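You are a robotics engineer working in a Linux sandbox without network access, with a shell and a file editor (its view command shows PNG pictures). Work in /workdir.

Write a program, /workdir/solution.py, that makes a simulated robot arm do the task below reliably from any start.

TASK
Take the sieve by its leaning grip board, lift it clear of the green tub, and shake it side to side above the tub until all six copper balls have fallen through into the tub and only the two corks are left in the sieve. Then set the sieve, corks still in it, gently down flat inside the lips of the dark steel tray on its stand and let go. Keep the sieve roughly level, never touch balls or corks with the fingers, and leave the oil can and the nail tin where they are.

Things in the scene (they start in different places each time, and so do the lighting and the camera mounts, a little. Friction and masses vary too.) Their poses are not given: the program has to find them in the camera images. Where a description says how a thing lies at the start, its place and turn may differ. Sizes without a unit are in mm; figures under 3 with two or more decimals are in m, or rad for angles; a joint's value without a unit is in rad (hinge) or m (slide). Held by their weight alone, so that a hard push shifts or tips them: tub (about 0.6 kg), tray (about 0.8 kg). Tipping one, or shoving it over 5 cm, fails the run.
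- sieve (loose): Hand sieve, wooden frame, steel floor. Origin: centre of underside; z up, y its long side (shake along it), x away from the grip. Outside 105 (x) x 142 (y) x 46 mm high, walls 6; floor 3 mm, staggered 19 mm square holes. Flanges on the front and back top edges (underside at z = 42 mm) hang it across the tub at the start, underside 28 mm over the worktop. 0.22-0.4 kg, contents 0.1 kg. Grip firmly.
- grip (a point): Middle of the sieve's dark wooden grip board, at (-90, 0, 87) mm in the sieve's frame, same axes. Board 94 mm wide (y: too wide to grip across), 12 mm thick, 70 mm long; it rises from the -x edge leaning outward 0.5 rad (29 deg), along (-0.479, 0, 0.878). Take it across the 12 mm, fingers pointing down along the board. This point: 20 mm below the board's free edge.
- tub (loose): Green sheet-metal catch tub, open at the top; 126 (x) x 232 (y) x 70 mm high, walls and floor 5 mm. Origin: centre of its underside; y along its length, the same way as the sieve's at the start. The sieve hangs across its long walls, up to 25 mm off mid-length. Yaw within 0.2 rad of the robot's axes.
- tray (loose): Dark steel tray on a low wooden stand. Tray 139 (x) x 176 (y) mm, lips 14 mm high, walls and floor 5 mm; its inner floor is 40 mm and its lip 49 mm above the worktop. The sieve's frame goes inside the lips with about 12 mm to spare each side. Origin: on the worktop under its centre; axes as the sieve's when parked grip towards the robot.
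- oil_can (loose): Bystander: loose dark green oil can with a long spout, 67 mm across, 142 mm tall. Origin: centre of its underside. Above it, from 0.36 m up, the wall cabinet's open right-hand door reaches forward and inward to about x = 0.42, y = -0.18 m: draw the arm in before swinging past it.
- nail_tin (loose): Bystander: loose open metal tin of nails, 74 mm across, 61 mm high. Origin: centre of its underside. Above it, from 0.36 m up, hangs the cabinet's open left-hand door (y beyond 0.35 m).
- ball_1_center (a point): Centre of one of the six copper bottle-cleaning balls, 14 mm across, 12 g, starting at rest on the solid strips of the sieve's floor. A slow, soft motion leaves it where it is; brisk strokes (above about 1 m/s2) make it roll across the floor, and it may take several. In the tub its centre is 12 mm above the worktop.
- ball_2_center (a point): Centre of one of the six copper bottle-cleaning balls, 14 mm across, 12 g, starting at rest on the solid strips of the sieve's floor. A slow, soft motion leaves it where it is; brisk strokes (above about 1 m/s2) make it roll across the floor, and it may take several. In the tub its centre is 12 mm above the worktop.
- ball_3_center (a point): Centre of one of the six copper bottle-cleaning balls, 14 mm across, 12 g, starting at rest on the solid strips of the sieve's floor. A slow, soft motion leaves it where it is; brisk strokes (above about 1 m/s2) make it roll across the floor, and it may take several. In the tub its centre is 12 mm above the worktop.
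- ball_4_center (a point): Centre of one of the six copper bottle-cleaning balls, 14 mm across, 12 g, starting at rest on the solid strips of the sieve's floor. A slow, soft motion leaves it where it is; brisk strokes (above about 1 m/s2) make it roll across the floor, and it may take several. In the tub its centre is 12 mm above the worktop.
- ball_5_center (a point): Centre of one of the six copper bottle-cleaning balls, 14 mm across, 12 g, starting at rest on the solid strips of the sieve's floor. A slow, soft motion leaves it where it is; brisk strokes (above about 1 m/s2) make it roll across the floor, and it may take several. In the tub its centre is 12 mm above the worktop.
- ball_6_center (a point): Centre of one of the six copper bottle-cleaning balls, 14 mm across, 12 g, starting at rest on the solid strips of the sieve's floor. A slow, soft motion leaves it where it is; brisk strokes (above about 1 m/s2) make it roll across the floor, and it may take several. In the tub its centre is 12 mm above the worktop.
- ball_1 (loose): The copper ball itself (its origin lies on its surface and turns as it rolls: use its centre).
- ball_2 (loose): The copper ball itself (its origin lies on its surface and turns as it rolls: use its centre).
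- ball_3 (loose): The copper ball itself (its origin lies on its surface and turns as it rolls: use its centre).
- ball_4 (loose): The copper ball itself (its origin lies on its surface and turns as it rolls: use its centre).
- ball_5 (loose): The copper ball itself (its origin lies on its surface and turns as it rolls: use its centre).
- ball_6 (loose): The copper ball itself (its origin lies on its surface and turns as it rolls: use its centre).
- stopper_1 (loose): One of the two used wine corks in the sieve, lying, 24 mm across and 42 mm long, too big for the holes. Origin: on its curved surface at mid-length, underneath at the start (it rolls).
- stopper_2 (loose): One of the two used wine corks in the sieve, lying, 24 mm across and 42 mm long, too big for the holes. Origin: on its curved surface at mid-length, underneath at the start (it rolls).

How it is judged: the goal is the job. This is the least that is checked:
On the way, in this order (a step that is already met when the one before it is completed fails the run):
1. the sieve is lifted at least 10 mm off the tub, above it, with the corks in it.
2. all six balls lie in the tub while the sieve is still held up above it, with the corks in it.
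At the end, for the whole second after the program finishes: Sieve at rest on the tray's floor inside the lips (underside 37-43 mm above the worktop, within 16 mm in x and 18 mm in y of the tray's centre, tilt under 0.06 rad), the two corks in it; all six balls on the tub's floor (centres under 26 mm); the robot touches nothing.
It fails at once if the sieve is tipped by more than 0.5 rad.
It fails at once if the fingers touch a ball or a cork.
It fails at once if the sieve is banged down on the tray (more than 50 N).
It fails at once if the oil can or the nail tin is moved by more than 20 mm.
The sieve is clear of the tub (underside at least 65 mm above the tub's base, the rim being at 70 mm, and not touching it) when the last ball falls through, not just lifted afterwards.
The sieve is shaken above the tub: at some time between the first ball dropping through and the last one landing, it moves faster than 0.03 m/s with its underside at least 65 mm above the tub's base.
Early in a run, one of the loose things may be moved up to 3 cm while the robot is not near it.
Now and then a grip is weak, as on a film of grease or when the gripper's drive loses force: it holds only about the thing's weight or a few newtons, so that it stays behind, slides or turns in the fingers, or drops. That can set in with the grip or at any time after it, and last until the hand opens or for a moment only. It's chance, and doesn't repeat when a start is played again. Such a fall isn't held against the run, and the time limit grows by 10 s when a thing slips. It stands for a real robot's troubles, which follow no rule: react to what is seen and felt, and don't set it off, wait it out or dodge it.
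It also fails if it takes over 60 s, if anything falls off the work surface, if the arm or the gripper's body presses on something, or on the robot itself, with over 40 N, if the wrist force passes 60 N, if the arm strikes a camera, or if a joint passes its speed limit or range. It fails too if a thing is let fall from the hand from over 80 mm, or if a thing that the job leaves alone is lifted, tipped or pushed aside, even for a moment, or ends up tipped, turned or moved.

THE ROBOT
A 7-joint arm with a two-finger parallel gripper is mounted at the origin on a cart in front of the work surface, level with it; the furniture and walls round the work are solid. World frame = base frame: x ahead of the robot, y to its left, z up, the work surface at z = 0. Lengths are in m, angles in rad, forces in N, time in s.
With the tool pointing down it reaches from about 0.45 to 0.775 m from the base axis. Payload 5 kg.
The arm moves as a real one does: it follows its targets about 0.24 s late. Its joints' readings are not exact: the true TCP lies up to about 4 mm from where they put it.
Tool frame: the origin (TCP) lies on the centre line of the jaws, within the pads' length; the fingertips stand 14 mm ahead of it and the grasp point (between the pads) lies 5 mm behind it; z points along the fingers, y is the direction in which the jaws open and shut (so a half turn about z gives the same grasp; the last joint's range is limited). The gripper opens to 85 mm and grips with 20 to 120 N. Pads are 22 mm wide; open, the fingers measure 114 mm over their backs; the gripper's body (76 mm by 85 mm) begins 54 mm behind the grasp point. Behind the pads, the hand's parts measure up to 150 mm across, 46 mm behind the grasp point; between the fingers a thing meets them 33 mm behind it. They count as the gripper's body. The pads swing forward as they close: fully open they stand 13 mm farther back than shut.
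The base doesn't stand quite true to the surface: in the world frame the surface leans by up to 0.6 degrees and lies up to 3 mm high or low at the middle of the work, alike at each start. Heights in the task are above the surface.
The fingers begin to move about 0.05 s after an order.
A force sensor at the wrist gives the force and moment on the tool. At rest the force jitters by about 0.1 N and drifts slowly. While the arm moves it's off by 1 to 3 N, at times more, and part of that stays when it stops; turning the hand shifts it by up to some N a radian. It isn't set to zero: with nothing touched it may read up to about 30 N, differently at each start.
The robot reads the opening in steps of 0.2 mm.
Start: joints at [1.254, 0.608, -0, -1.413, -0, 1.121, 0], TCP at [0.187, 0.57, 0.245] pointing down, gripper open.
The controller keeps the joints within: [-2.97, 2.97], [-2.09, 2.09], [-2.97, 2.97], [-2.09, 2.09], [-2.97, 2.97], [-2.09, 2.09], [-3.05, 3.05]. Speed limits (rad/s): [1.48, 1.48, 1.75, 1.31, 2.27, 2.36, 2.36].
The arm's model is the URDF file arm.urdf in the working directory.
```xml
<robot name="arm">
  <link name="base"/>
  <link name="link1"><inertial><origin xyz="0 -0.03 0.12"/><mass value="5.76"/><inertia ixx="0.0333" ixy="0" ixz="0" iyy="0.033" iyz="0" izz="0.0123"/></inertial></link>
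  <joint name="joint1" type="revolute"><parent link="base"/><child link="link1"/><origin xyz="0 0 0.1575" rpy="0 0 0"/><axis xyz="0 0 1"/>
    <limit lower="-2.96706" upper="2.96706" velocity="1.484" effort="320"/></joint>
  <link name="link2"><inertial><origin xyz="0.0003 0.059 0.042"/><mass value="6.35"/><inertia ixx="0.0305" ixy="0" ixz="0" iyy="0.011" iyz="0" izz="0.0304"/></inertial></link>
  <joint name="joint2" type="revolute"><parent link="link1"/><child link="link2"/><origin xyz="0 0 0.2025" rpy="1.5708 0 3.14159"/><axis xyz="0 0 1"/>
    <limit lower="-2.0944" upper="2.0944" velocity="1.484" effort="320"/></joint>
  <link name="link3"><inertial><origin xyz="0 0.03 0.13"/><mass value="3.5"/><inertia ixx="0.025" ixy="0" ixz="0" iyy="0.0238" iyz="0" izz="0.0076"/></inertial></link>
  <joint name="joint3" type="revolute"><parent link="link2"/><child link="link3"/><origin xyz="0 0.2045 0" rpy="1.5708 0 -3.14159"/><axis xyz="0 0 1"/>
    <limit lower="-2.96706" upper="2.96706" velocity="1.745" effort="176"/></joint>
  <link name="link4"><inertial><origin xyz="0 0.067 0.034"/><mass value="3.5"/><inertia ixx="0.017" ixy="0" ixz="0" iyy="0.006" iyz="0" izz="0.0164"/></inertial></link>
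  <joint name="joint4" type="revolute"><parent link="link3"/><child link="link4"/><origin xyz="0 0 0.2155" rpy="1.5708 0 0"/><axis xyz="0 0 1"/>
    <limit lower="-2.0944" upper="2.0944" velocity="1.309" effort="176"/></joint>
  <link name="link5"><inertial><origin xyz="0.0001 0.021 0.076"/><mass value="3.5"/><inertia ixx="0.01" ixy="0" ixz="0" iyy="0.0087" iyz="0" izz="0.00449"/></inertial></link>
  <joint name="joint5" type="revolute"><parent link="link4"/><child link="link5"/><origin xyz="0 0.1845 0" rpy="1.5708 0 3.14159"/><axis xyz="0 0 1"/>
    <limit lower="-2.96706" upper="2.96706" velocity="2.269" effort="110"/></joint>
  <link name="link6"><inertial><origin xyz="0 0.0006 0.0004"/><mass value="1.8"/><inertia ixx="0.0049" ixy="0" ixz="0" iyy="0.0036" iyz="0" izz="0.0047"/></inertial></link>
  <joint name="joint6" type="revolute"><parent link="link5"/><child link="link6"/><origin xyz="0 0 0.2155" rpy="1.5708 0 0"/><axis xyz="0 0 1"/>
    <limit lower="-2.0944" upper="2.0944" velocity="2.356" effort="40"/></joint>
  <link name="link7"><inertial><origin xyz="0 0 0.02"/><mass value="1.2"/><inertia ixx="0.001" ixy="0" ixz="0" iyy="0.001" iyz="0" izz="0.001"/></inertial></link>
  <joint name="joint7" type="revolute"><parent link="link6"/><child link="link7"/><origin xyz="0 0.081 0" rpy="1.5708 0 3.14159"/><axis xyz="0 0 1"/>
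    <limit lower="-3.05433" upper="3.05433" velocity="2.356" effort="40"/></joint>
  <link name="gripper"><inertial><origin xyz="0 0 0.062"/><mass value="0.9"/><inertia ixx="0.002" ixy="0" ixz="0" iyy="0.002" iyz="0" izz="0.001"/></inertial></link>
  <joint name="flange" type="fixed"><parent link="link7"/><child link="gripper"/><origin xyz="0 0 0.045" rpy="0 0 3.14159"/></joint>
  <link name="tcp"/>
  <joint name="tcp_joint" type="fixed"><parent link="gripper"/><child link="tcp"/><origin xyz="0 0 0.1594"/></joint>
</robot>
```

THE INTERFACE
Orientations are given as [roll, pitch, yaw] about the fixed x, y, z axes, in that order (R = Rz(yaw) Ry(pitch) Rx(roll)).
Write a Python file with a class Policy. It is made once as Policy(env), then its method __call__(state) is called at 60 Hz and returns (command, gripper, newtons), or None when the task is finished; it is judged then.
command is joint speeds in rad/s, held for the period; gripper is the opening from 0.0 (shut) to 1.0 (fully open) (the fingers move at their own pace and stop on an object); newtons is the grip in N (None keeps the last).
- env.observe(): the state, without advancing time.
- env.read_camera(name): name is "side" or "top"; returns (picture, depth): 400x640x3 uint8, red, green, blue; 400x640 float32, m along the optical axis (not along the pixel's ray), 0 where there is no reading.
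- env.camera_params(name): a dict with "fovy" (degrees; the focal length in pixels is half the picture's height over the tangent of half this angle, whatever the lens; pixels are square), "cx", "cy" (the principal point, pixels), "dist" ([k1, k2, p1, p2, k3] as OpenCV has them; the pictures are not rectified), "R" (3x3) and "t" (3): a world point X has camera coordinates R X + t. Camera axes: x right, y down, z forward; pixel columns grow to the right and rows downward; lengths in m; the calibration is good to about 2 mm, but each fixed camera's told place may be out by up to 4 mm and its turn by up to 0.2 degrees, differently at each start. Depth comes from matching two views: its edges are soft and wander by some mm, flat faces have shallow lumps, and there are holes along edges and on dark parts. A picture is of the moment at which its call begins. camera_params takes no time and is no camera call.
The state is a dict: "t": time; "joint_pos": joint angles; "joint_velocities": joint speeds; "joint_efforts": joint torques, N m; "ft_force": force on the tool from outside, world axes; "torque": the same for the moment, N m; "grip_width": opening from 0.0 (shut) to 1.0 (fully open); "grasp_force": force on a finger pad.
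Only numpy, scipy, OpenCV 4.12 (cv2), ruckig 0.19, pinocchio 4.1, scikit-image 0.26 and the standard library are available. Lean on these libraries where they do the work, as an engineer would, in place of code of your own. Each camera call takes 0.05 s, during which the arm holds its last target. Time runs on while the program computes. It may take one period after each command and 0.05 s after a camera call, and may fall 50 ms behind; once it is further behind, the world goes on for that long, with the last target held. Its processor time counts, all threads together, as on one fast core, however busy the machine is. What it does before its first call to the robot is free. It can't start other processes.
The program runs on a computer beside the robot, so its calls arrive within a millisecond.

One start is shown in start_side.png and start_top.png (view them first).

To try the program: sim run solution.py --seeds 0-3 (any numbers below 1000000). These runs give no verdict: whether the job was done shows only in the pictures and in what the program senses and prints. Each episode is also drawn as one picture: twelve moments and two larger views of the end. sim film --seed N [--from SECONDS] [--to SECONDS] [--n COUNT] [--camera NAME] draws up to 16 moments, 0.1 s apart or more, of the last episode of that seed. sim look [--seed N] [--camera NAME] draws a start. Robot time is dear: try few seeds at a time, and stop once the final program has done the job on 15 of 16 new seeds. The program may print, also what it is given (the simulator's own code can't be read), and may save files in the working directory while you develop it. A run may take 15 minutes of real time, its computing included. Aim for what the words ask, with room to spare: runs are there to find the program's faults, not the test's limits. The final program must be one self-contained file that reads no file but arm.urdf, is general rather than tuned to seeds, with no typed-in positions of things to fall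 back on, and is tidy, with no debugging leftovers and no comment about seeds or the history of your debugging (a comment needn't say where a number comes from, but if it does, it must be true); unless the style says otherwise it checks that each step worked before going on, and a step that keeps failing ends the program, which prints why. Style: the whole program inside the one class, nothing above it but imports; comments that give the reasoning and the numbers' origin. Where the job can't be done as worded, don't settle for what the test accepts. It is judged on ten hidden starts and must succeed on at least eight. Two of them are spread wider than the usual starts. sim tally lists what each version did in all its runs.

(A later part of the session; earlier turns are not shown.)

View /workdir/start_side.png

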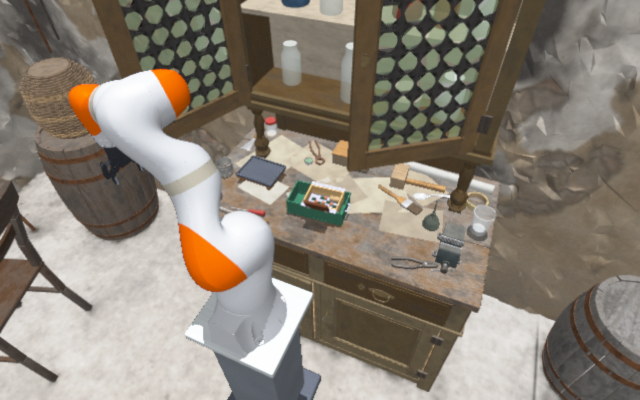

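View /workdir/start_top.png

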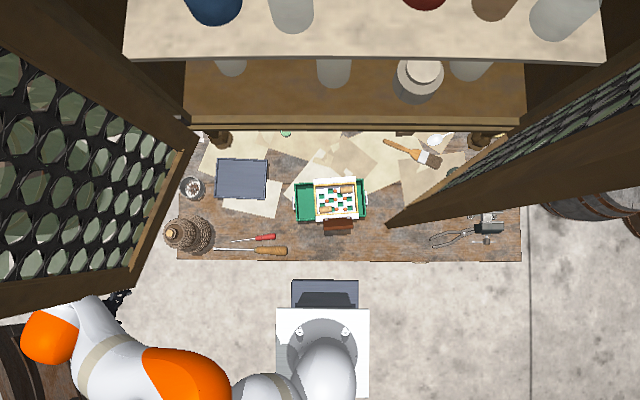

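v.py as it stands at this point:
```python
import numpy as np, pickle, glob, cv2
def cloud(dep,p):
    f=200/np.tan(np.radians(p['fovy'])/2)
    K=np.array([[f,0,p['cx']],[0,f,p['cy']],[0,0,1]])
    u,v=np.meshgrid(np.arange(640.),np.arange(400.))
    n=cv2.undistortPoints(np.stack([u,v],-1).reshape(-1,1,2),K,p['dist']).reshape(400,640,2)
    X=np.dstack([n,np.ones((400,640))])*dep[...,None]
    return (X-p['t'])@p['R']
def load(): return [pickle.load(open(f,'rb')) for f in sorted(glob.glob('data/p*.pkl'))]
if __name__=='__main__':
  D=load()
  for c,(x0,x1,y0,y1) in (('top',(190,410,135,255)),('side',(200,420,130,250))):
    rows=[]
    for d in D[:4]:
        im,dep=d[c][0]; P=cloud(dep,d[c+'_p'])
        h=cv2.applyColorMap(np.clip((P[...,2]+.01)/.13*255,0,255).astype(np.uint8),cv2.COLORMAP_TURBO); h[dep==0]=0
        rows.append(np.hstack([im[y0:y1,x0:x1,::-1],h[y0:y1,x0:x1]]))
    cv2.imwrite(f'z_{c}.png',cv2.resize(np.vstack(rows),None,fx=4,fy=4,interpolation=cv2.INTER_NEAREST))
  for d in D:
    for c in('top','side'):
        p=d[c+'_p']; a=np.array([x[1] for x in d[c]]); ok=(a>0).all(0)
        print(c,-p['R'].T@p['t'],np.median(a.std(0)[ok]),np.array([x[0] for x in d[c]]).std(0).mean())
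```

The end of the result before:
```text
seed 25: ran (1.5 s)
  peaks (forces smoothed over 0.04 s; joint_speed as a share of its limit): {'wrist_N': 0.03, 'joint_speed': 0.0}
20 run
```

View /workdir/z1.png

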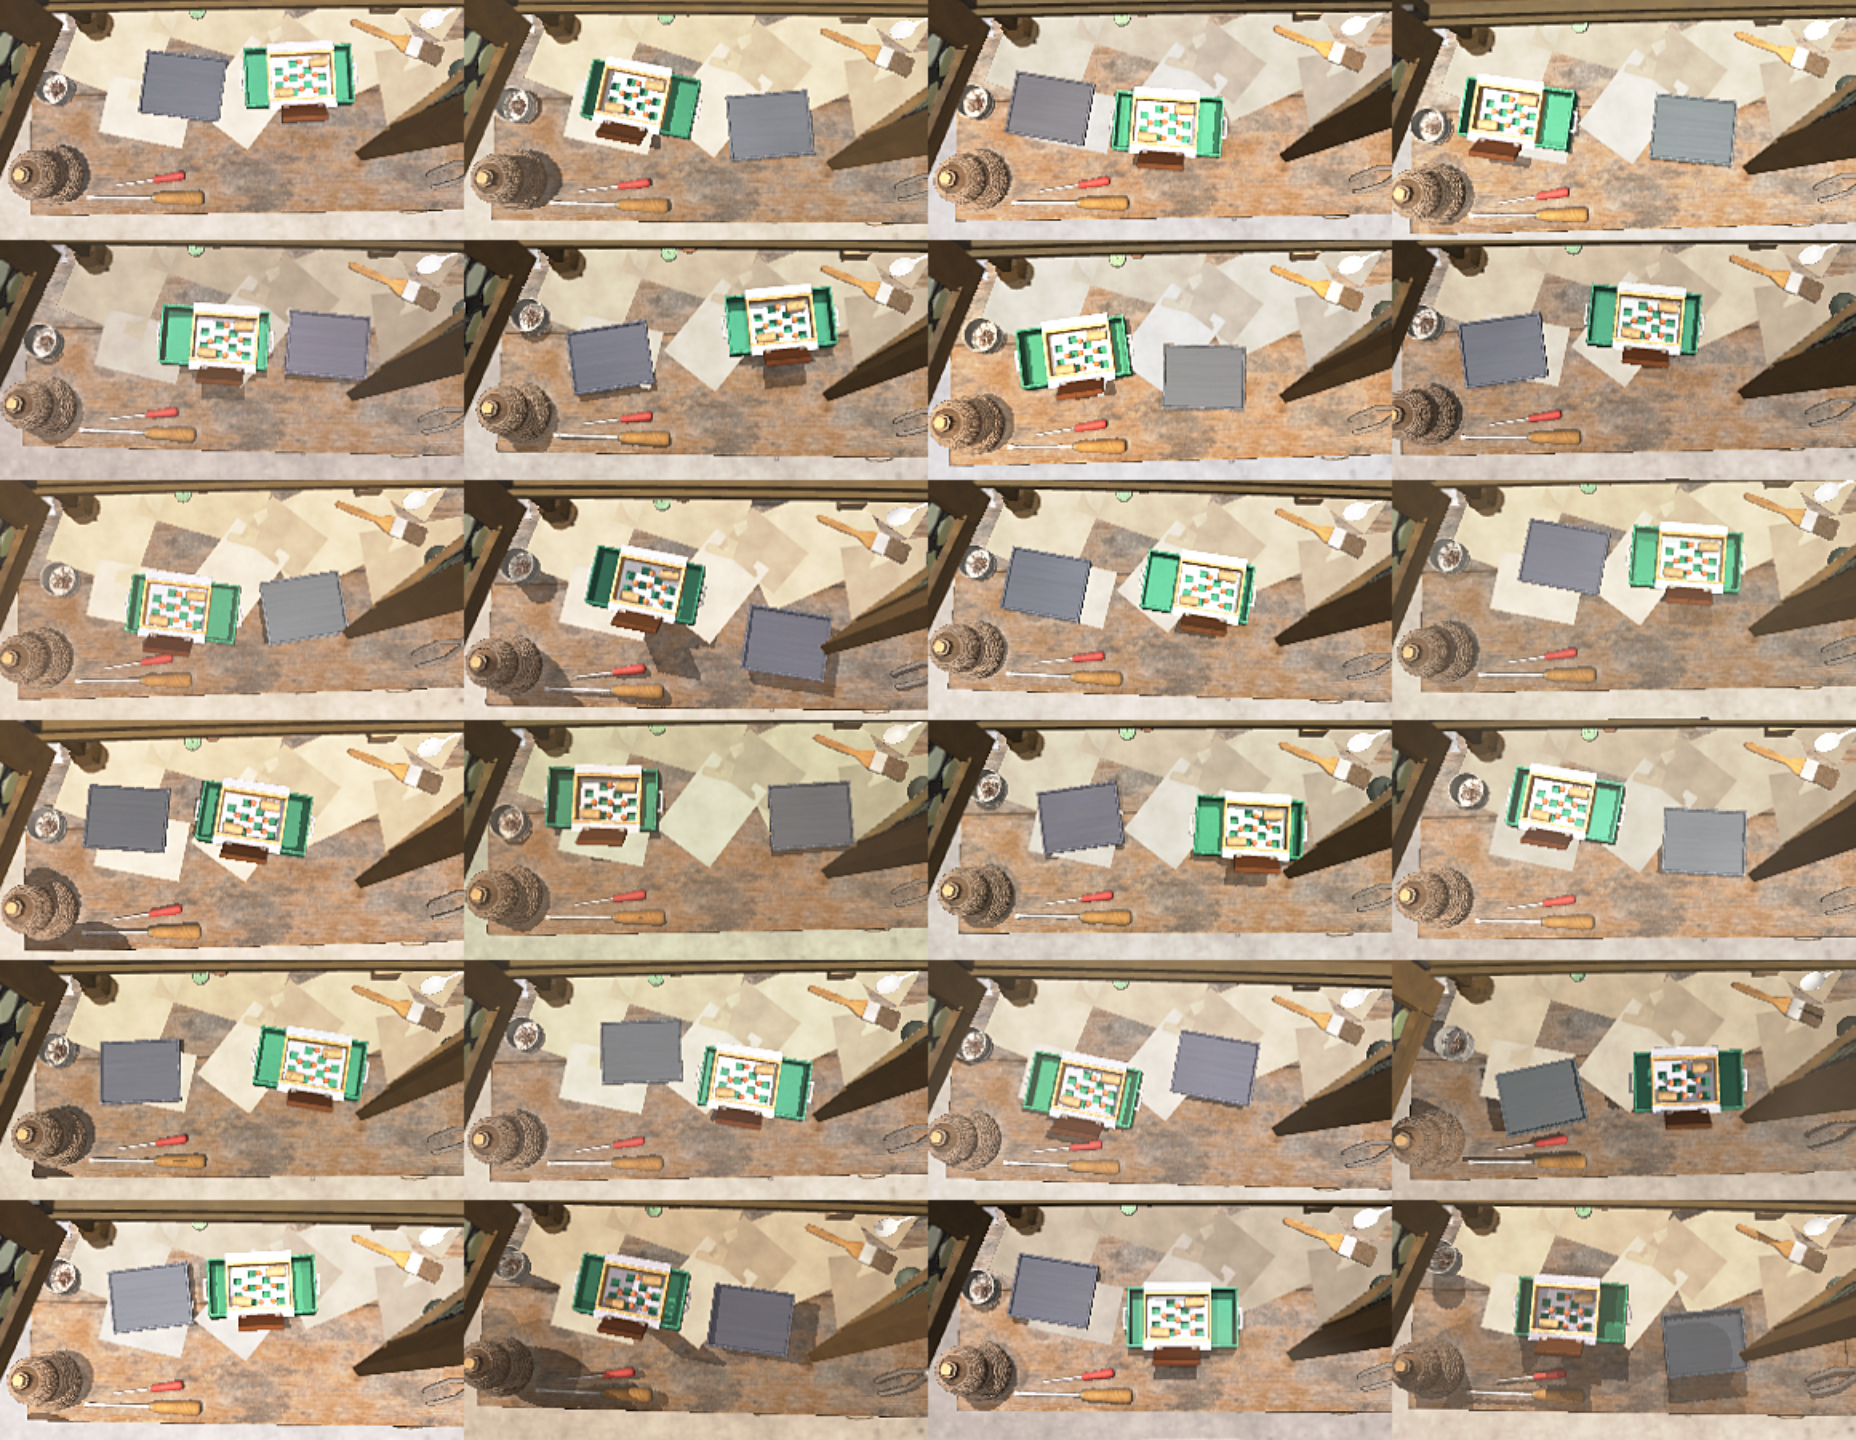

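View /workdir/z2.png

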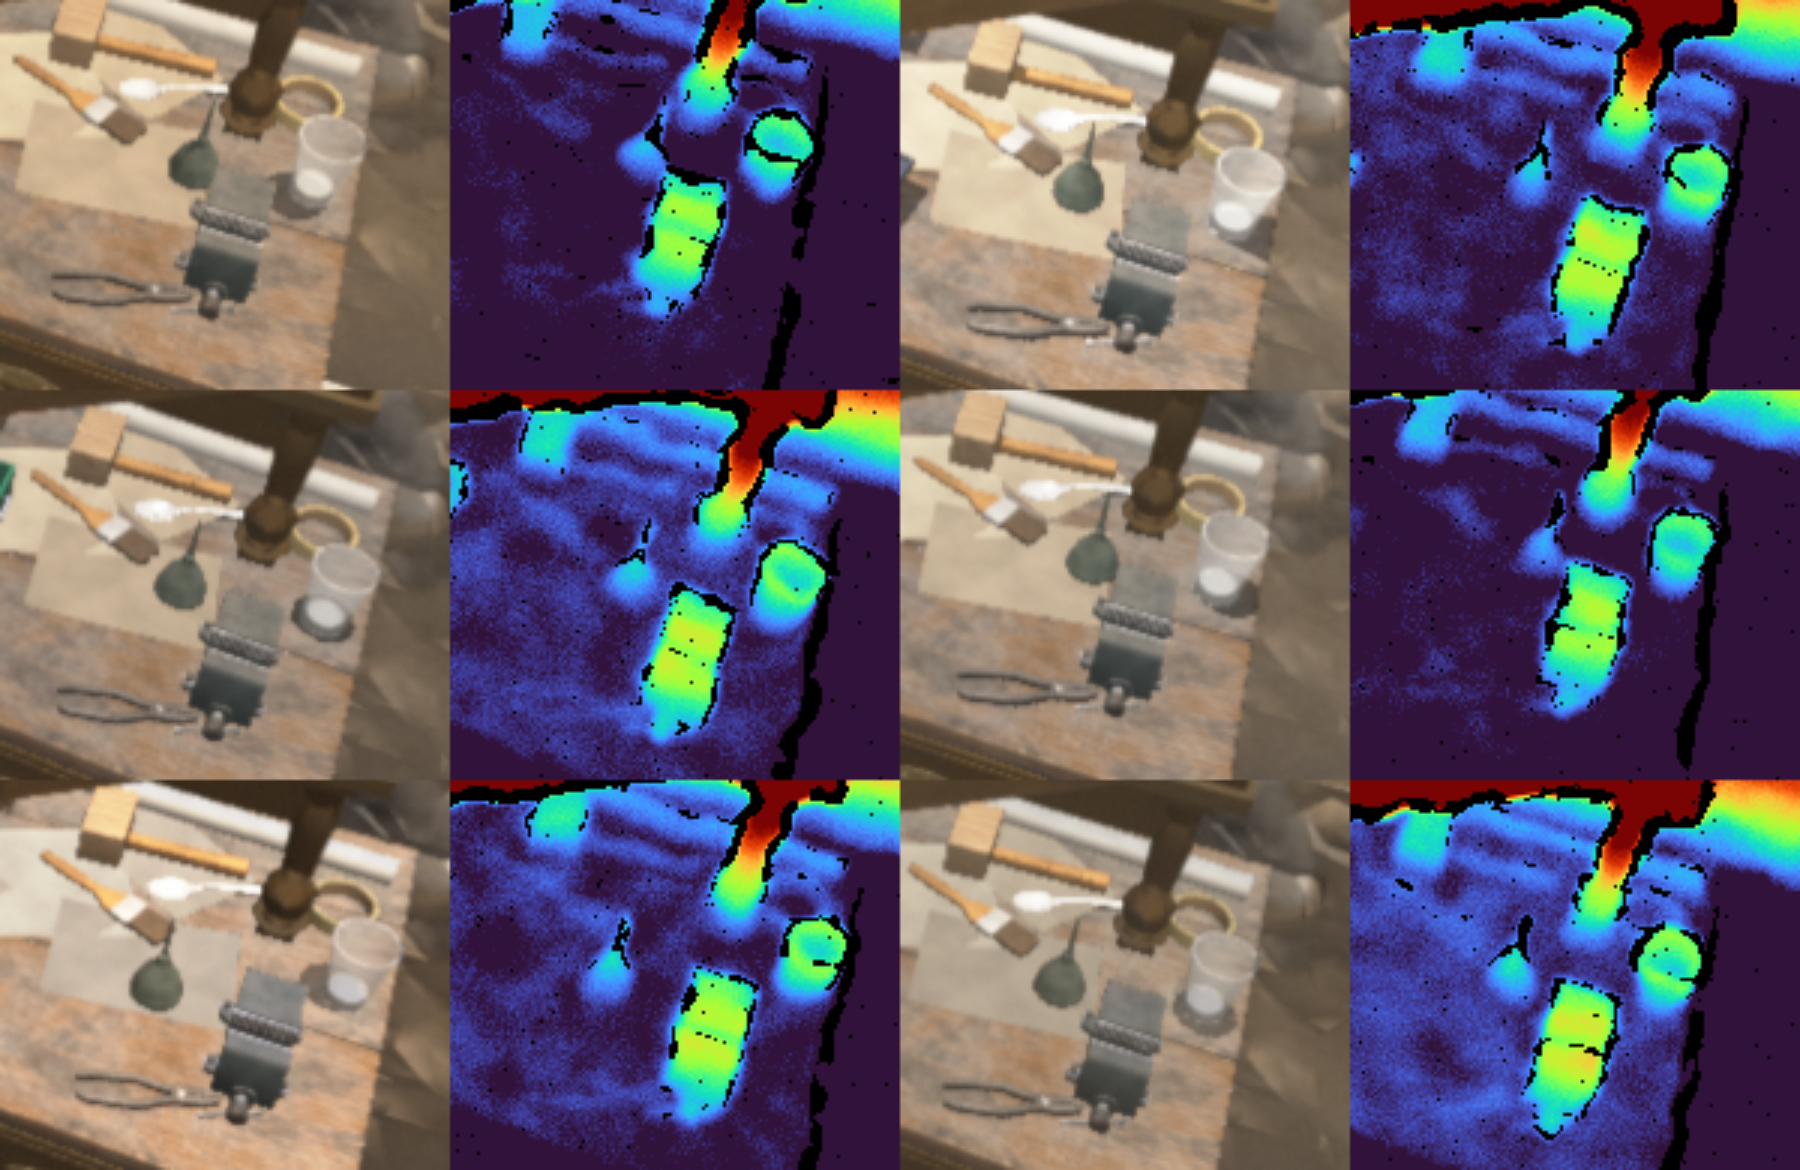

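```bash
cd /workdir; cat > part1.py <<'E'
import cv2
import numpy as np
import pinocchio as pin
from scipy import ndimage
from scipy.spatial.transform import Rotation


class Policy:
    """Sift the copper balls into the tub, then park the sieve on the tray.

    Poses are 4x4 matrices in the robot's base frame; lengths are in metres.
    """

    DT = 1 / 60

    # ---- Sizes from the task description ----
    LEAN = 0.5
    BOARD_UP = np.array([-np.sin(LEAN), 0, np.cos(LEAN)])       # in the sieve's frame
    BOARD_NORMAL = np.array([np.cos(LEAN), 0, np.sin(LEAN)])
    BOARD_TOP = np.array([-0.090, 0, 0.087]) + 0.020 * BOARD_UP  # middle of the free edge
    BOARD_HALF = 0.047
    SIEVE_HALF, SIEVE_RIM = (0.0525, 0.071), 0.046
    TUB_HALF, TUB_RIM = (0.063, 0.116), 0.070
    TRAY_HALF, TRAY_LIP, TRAY_FLOOR = (0.0695, 0.088), 0.049, 0.040
    HANGING = 0.028                     # the sieve's underside when it hangs in the tub

    # The sieve is shaken and carried 20 mm over the tub's rim: clear of it even with some
    # sag, yet a dropped sieve falls only 62 mm back into the tub.
    CARRY = 0.090

    # Colour mixes (weights on red, green, blue) in which a part outshines its surroundings.
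    WOOD, BROWN, STEEL = (1, 0, -0.5), (1, -1.6, 0), (0, 0, 0.5)
    GREEN, SLATE = (-1, 1, 0), (-1.2, 0, 0.8)

    # The arm as spheres (joint, x, y, z, radius), from the upper arm to the finger tips.
    SPHERES = np.array([
        (3, 0, 0, 0.03, 0.078), (3, 0, 0.04, 0.13, 0.068), (3, 0, 0.045, 0.215, 0.078),
        (4, 0, 0.01, 0.046, 0.080), (4, 0, 0.065, 0.05, 0.070), (4, 0, 0.12, 0.034, 0.074),
        (4, 0, 0.184, 0, 0.076), (5, 0, 0, 0.034, 0.076), (5, 0, 0.031, 0.076, 0.062),
        (5, 0, 0.06, 0.116, 0.052), (5, 0, 0.065, 0.166, 0.050), (5, 0, 0.06, 0.215, 0.058),
        (6, 0, 0, 0, 0.082), (6, 0, -0.03, 0.011, 0.067), (7, 0, 0, 0, 0.062),
        (7, 0, 0, 0.06, 0.050), (7, 0, 0, 0.11, 0.052),
        (7, 0, 0.036, 0.155, 0.033), (7, 0, -0.036, 0.155, 0.033),
        (7, 0, 0.030, 0.203, 0.018), (7, 0, -0.030, 0.203, 0.018)])

    # Plan view of the room in 5 mm cells, covering all that the arm can reach.
    MAP_CORNER, MAP_CELL, MAP_SHAPE = np.array([-0.3, -0.9]), 0.005, (260, 360)

    class Trouble(Exception):
        """A step did not work; the message says why."""

    def __init__(self, env):
        self.env = env
        self.rng = np.random.default_rng(0)
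        model = pin.buildModelFromUrdf("arm.urdf")
        self.links = [model.jointPlacements[j].homogeneous for j in range(1, 8)]
        self.tool = model.frames[model.getFrameId("tcp")].placement.homogeneous
        self.q_max = np.array(model.upperPositionLimit) - 0.015
        self.v_max = np.array(model.velocityLimit)
        length = [np.linalg.norm(link[:3, 3]) for link in self.links]
        self.shoulder = np.array([0, 0, length[0] + length[1]])
        self.upper_arm, self.forearm = length[2] + length[3], length[4] + length[5]
        self.hand = length[6] + self.tool[2, 3]
        self.cameras = {}
        self.sieve_edges = self.model_sieve()
        self.opening, self.squeeze = 1.0, 20.0
        self.state = self.target = None
        self.script = self.run()

    # ------------------------------------------------------------------ geometry

    @staticmethod
    def pose(x=0.0, y=0.0, z=0.0, yaw=0.0):
        c, s = np.cos(yaw), np.sin(yaw)
        return np.array([[c, -s, 0, x], [s, c, 0, y], [0, 0, 1, z], [0, 0, 0, 1.0]])

    @staticmethod
    def yaw(pose):
        return np.arctan2(pose[1, 0], pose[0, 0])

    @staticmethod
    def gap(a, b):
        """Distance and angle between two poses."""
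        turn = Rotation.from_matrix(a[:3, :3].T @ b[:3, :3]).magnitude()
        return np.linalg.norm(a[:3, 3] - b[:3, 3]), turn

    def level(self, pose, z):
        """The level pose at height z over the given one."""
        return self.pose(pose[0, 3], pose[1, 3], z, self.yaw(pose))

    @staticmethod
    def blend(a, b, s):
        """Poses at the fractions s of the straight way from a to b."""
        s = np.asarray(s, float)[:, None]
        turn = Rotation.from_matrix(a[:3, :3].T @ b[:3, :3]).as_rotvec()
        out = np.tile(np.eye(4), (len(s), 1, 1))
        out[:, :3, :3] = a[:3, :3] @ Rotation.from_rotvec(s * turn).as_matrix()
        out[:, :3, 3] = (1 - s) * a[:3, 3] + s * b[:3, 3]
        return out

    def maximise(self, score, spread, count, rounds):
        """Cross-entropy search about zero; returns the best vector and its score.

        It needs no gradients and steps over the small false peaks of an edge score.
        """
        mean, cov = np.zeros(len(spread)), np.diag(np.square(spread))
        best = mean
        for _ in range(rounds):
            trials = mean + self.rng.standard_normal((count, len(mean))) @ np.linalg.cholesky(cov).T
            trials[0] = best
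            scores = score(trials)
            elite = trials[np.argsort(-scores)[:count // 12]]
            best, mean = elite[0], elite.mean(0)
            cov = 0.3 * cov + 0.7 * np.cov(elite.T)
        return best, scores.max()

    # ------------------------------------------------------------------ seeing

    def look(self, name="top"):
        """One picture, with a world point for each pixel (NaN where depth is missing)."""
        if name not in self.cameras:
            cam = dict(self.env.camera_params(name))
            cam["f"] = f = 200 / np.tan(np.radians(cam["fovy"]) / 2)
            cam["eye"] = -cam["R"].T @ cam["t"]
            K = np.array([[f, 0, cam["cx"]], [0, f, cam["cy"]], [0, 0, 1]])
            pixels = np.dstack(np.meshgrid(np.arange(640.0), np.arange(400.0)))
            rays = cv2.undistortPoints(pixels.reshape(-1, 1, 2), K, cam["dist"])
            rays = np.dstack([rays.reshape(400, 640, 2), np.ones((400, 640))]) @ cam["R"]
            cam["rays"] = rays.astype(np.float32)
            self.cameras[name] = cam
        cam = self.cameras[name]
        picture, depth = self.env.read_camera(name)
        depth = np.where(depth > 0, depth, np.float32(np.nan))
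        if "scale" not in cam:
            # Depth is off by up to a centimetre: scale it to put the worktop, the commonest
            # height near zero, at zero.
            z = cam["eye"][2] + cam["rays"][..., 2] * depth
            cam["scale"] = float(cam["eye"][2] / (cam["eye"][2] - np.median(z[abs(z) < 0.025])))
        points = cam["eye"].astype(np.float32) + cam["rays"] * (cam["scale"] * depth)[..., None]
        return {"cam": cam, "rgb": picture.astype(np.float32), "points": points,
                "z": np.ascontiguousarray(points[..., 2])}

    @staticmethod
    def sample(view, image, points):
        """The image's values where an (n, m, 3) array of world points appears."""
        cam = view["cam"]
        local = (points @ cam["R"].T + cam["t"]).astype(np.float32)
        x, y = local[..., 0] / local[..., 2], local[..., 1] / local[..., 2]
        k1, k2, p1, p2, k3 = (float(k) for k in cam["dist"])
        r2 = x * x + y * y
        radial = 1 + r2 * (k1 + r2 * (k2 + r2 * k3))
        u = x * radial + 2 * p1 * x * y + p2 * (r2 + 2 * x * x)
        v = y * radial + 2 * p2 * x * y + p1 * (r2 + 2 * y * y)
        f = float(cam["f"])
        return cv2.remap(image, u * f + float(cam["cx"]), v * f + float(cam["cy"]),
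                         cv2.INTER_LINEAR)

    @staticmethod
    def edge(a, b, outward, colour):
        """Probe pairs along an edge: rows of (point inside, point outside, colour mix).

        A pair straddles the edge by 2.5 mm, a little under one pixel of the top camera.
        """
        a, b = np.array(a, float), np.array(b, float)
        count = max(2, round(np.linalg.norm(b - a) / 0.007))
        along = a + np.outer((np.arange(count) + 0.5) / count, b - a)
        step = 0.0025 * np.array(outward, float)
        return np.stack([along - step, along + step, np.tile(colour, (count, 1))], 1)

    def rectangle(self, half, heights, colour, sense=1):
        """Probes round a rectangle; heights are those of its +x, -x, +y and -y sides."""
        hx, hy = half
        sides = [((hx, -hy), (hx, hy), (1, 0)), ((-hx, -hy), (-hx, hy), (-1, 0)),
                 ((-hx, hy), (hx, hy), (0, 1)), ((-hx, -hy), (hx, -hy), (0, -1))]
        return np.vstack([self.edge((*a, z), (*b, z), (sense * n[0], sense * n[1], 0), colour)
                          for (a, b, n), z in zip(sides, heights)])

    def model_sieve(self):
        """The sieve's edges as seen from above: wooden rim, steel flanges, dark board."""
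        (hx, hy), z = self.SIEVE_HALF, self.SIEVE_RIM
        parts = [self.rectangle((hx, hy), [z] * 4, self.WOOD),
                 self.rectangle((hx - 0.006, hy - 0.006), [z] * 4, self.WOOD, sense=-1)]
        flange = hx + 0.018             # the flanges' width, measured in the pictures
        parts.append(self.edge((flange, -hy, z), (flange, hy, z), (1, 0, 0), self.STEEL))
        lip = self.BOARD_TOP - 0.006 * self.BOARD_NORMAL
        across = np.array([0, self.BOARD_HALF, 0])
        parts.append(self.edge(lip - across, lip + across, (-1, 0, 0), self.BROWN))
        for s in (1, -1):
            parts.append(self.edge((hx, s * hy, z), (flange, s * hy, z), (0, s, 0), self.STEEL))
            corner = self.BOARD_TOP + s * across
            parts.append(self.edge(corner, corner - 0.045 * self.BOARD_UP, (0, s, 0), self.BROWN))
        return np.vstack(parts)

    def silhouette(self, view, guess, half, top, bottom, colour):
        """A box's outline: a wall that faces the camera ends at its foot, others at the top."""
        eye = np.linalg.solve(guess, np.append(view["cam"]["eye"], 1))
        facing = [eye[0] > half[0], eye[0] < -half[0], eye[1] > half[1], eye[1] < -half[1]]
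        return self.rectangle(half, np.where(facing, bottom, top), colour)

    def fit(self, view, edges, guess, freedoms, count=200, rounds=9, bonus=None):
        """Move a model until its edges lie on the picture's; returns pose and match (0 to 1).

        Each row of freedoms is a shift (world axes) and a turn (own axes) of one sigma.
        """
        freedoms = np.array(freedoms, float)
        # Probes on the arm or a door, which stand well above the thing, must not vote.
        ceiling = guess[2, 3] + edges[:, 0, 2].max() + 0.05
        clear = 1 - cv2.dilate((view["z"] > ceiling).astype(np.float32), np.ones((5, 5)))
        image = np.dstack([view["rgb"], clear])
        probes, n = np.vstack([edges[:, 0], edges[:, 1]]), len(edges)

        def poses(trials):
            change = trials @ freedoms
            out = np.tile(guess, (len(trials), 1, 1))
            out[:, :3, 3] += change[:, :3]
            out[:, :3, :3] = guess[:3, :3] @ Rotation.from_rotvec(change[:, 3:]).as_matrix()
            return out

        def match(T):
            seen = self.sample(view, image, probes @ T[:, :3, :3].mT + T[:, None, :3, 3])
            contrast = np.einsum("pnc,nc->pn", seen[:, :n, :3] - seen[:, n:, :3], edges[:, 2])
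            # Saturating the contrast keeps a few strong false edges from winning.
            return (np.tanh(contrast / 60) * seen[:, :n, 3] * seen[:, n:, 3]).mean(1)

        def score(trials):
            T = poses(trials)
            return match(T) + (bonus(T) if bonus else 0)

        best = poses(self.maximise(score, np.ones(len(freedoms)), count, rounds)[0][None])
        return best[0], match(best)[0]

    @staticmethod
    def sliding(shift, turn, axis=(0, 0, 1)):
        """Freedoms to slide horizontally and to turn about one axis."""
        return [(shift, 0, 0, 0, 0, 0), (0, shift, 0, 0, 0, 0), (0, 0, 0, *(turn * np.array(axis)))]

    def box_round(self, points):
        """The level pose of the smallest rectangle round points, x away from the robot."""
        centre, _, degrees = cv2.minAreaRect(points[:, :2].astype(np.float32))
        return self.pose(*centre, 0, np.radians((degrees + 45) % 90 - 45))

    @staticmethod
    def largest(mask, what):
        labels, count = ndimage.label(mask)
        if count == 0:
            raise Policy.Trouble(f"the {what} is not in the picture")
        return labels == 1 + np.argmax(np.bincount(labels.ravel())[1:])

    def find_tub(self, view, guess=None):
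        if guess is None:
            red, green, blue = view["rgb"].transpose(2, 0, 1)
            mask = (green > 1.3 * red + 5) & (green > blue) & (abs(view["z"] - 0.04) < 0.06)
            mask = cv2.morphologyEx(mask.astype(np.uint8), cv2.MORPH_OPEN, np.ones((2, 2)))
            # The sieve cuts the green in two: join the ends across it.
            joined = self.largest(cv2.dilate(mask, np.ones((15, 51))), "tub")
            guess = self.box_round(view["points"][joined & (mask > 0)])
        for shift, turn in ((0.015, 0.06), (0.003, 0.015)):
            edges = self.silhouette(view, guess, self.TUB_HALF, self.TUB_RIM, 0, self.GREEN)
            guess, match = self.fit(view, edges, guess, self.sliding(shift, turn))
        return guess, match

    def find_tray(self, view, guess=None):
        if guess is None:
            red, green, blue = view["rgb"].transpose(2, 0, 1)
            mask = (blue > 0.9 * red) & (green < 1.25 * red) & (abs(view["z"] - 0.043) < 0.018)
            mask = cv2.morphologyEx(mask.astype(np.uint8), cv2.MORPH_CLOSE, np.ones((2, 2)))
            mask = cv2.morphologyEx(mask, cv2.MORPH_OPEN, np.ones((15, 15)))
            guess = self.box_round(view["points"][self.largest(mask, "tray")])
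        for shift, turn in ((0.015, 0.08), (0.003, 0.015)):
            edges = self.silhouette(view, guess, self.TRAY_HALF, self.TRAY_LIP,
                                    self.TRAY_LIP - 0.014, self.SLATE)
            guess, match = self.fit(view, edges, guess, self.sliding(shift, turn))
        return guess, match

    def find_hanging_sieve(self, view, tub):
        """The sieve in the tub: it has 5 mm of play across the tub and 40 mm along it."""
        freedoms = [(*(0.004 * tub[:3, 0]), 0, 0, 0), (*(0.018 * tub[:3, 1]), 0, 0, 0),
                    (0, 0, 0, 0, 0, 0.025)]
        guess, _ = self.fit(view, self.sieve_edges, self.level(tub, self.HANGING), freedoms, 400, 4)
        return self.fit(view, self.sieve_edges, guess, self.sliding(0.002, 0.015))

E
cat > part2.py <<'E'
    def run(self):
        yield
E
cat > off.py <<'E'
import numpy as np, pickle, glob, cv2, time, importlib
from v import load
from solution import Policy
class Env:
    def __init__(s,d): s.d=d; s.i=0
    def camera_params(s,n): return s.d[n+'_p']
    def read_camera(s,n): s.i+=1; return s.d[n][s.i%len(s.d[n])]
def crop(P,view,T,edges=None,h=.13,w=.15,z=.046,res=.0007):
    y,x=np.meshgrid(np.arange(w,-w,-res),np.arange(h,-h,-res))
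    X=np.dstack([x,y,x*0+z])@T[:3,:3].T+T[:3,3]
    im=np.ascontiguousarray(P.sample(view,view['rgb'],X)[...,::-1]).astype(np.uint8)
    for E,Te,col in edges or []:
        p=(E[:,0]+E[:,1])/2@Te[:3,:3].T+Te[:3,3]; e=view['cam']['eye']
        Ti=np.linalg.inv(T); p=p@Ti[:3,:3].T+Ti[:3,3]; e=Ti[:3,:3]@e+Ti[:3,3]
        p=e+(p-e)*((z-e[2])/(p[:,2]-e[2]))[:,None]
        for a in p: cv2.circle(im,(int(round((w-a[1])/res)),int(round((h-a[0])/res))),1,col,-1)
    return im
def sheet(ims,n,f):
    ims=ims+[ims[0]*0]*(-len(ims)%n); cv2.imwrite(f,np.vstack([np.hstack(ims[i:i+n]) for i in range(0,len(ims),n)]))
if __name__=='__main__':
  A=[];B=[];S=[]
  for i,d in enumerate(load()):
    P=Policy(Env(d)); r=[]
    for k in range(2):
        v=P.look(); t=time.time(); tub,m1=P.find_tub(v); tray,m2=P.find_tray(v); sv,m3=P.find_hanging_sieve(v,tub); t=time.time()-t
        r.append(np.array([[T[0,3],T[1,3],P.yaw(T)] for T in(tub,tray,sv)]))
    rel=np.linalg.inv(tub)@sv
    print(i,r[0][:2].round(3).ravel(),np.round([m1,m2,m3],2),'rel',np.round([rel[0,3]*1e3,rel[1,3]*1e3,P.yaw(rel)*1e3],1),'rep',(abs(r[0]-r[1]).max(0)*1e3).round(1),round(t,2))
    S.append((tub,tray,sv))
    A.append(crop(P,v,sv,[(P.sieve_edges,sv,(255,0,0)),(P.silhouette(v,tub,P.TUB_HALF,.07,0,P.GREEN),tub,(0,0,255))]))
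    B.append(crop(P,v,tray,[(P.silhouette(v,tray,P.TRAY_HALF,.049,.035,P.GREEN),tray,(0,0,255))],h=.09,w=.11))
  sheet(A[10:],4,'z1.png'); sheet(B,6,'z2.png'); pickle.dump(S,open('poses.pkl','wb'))
E
cat part1.py part2.py > solution.py; python3 -c "import numpy; print(numpy.__version__)"; OMP_NUM_THREADS=1 python3 off.py
```

View /workdir/z1.png

View /workdir/z2.png

```text
2.3.5
0 [   nan    nan  0.     0.55   0.248 -0.038] [0.52 0.   0.74] rel [-3.3 12.5  1.6] rep [  nan   nan 177.6] 0.22
Traceback (most recent call last):
  File "/workdir/off.py", line 31, in <module>
    B.append(crop(P,v,tray,[(P.silhouette(v,tray,P.TRAY_HALF,.049,.035,P.GREEN),tray,(0,0,255))],h=.09,w=.11))
             ~~~~^^^^^^^^^^^^^^^^^^^^^^^^^^^^^^^^^^^^^^^^^^^^^^^^^^^^^^^^^^^^^^^^^^^^^^^^^^^^^^^^^^^^^^^^^^^^
  File "/workdir/off.py", line 16, in crop
    for a in p: cv2.circle(im,(int(round((w-a[1])/res)),int(round((h-a[0])/res))),1,col,-1)
                                   ~~~~~^^^^^^^^^^^^^^
ValueError: cannot convert float NaN to integer
```

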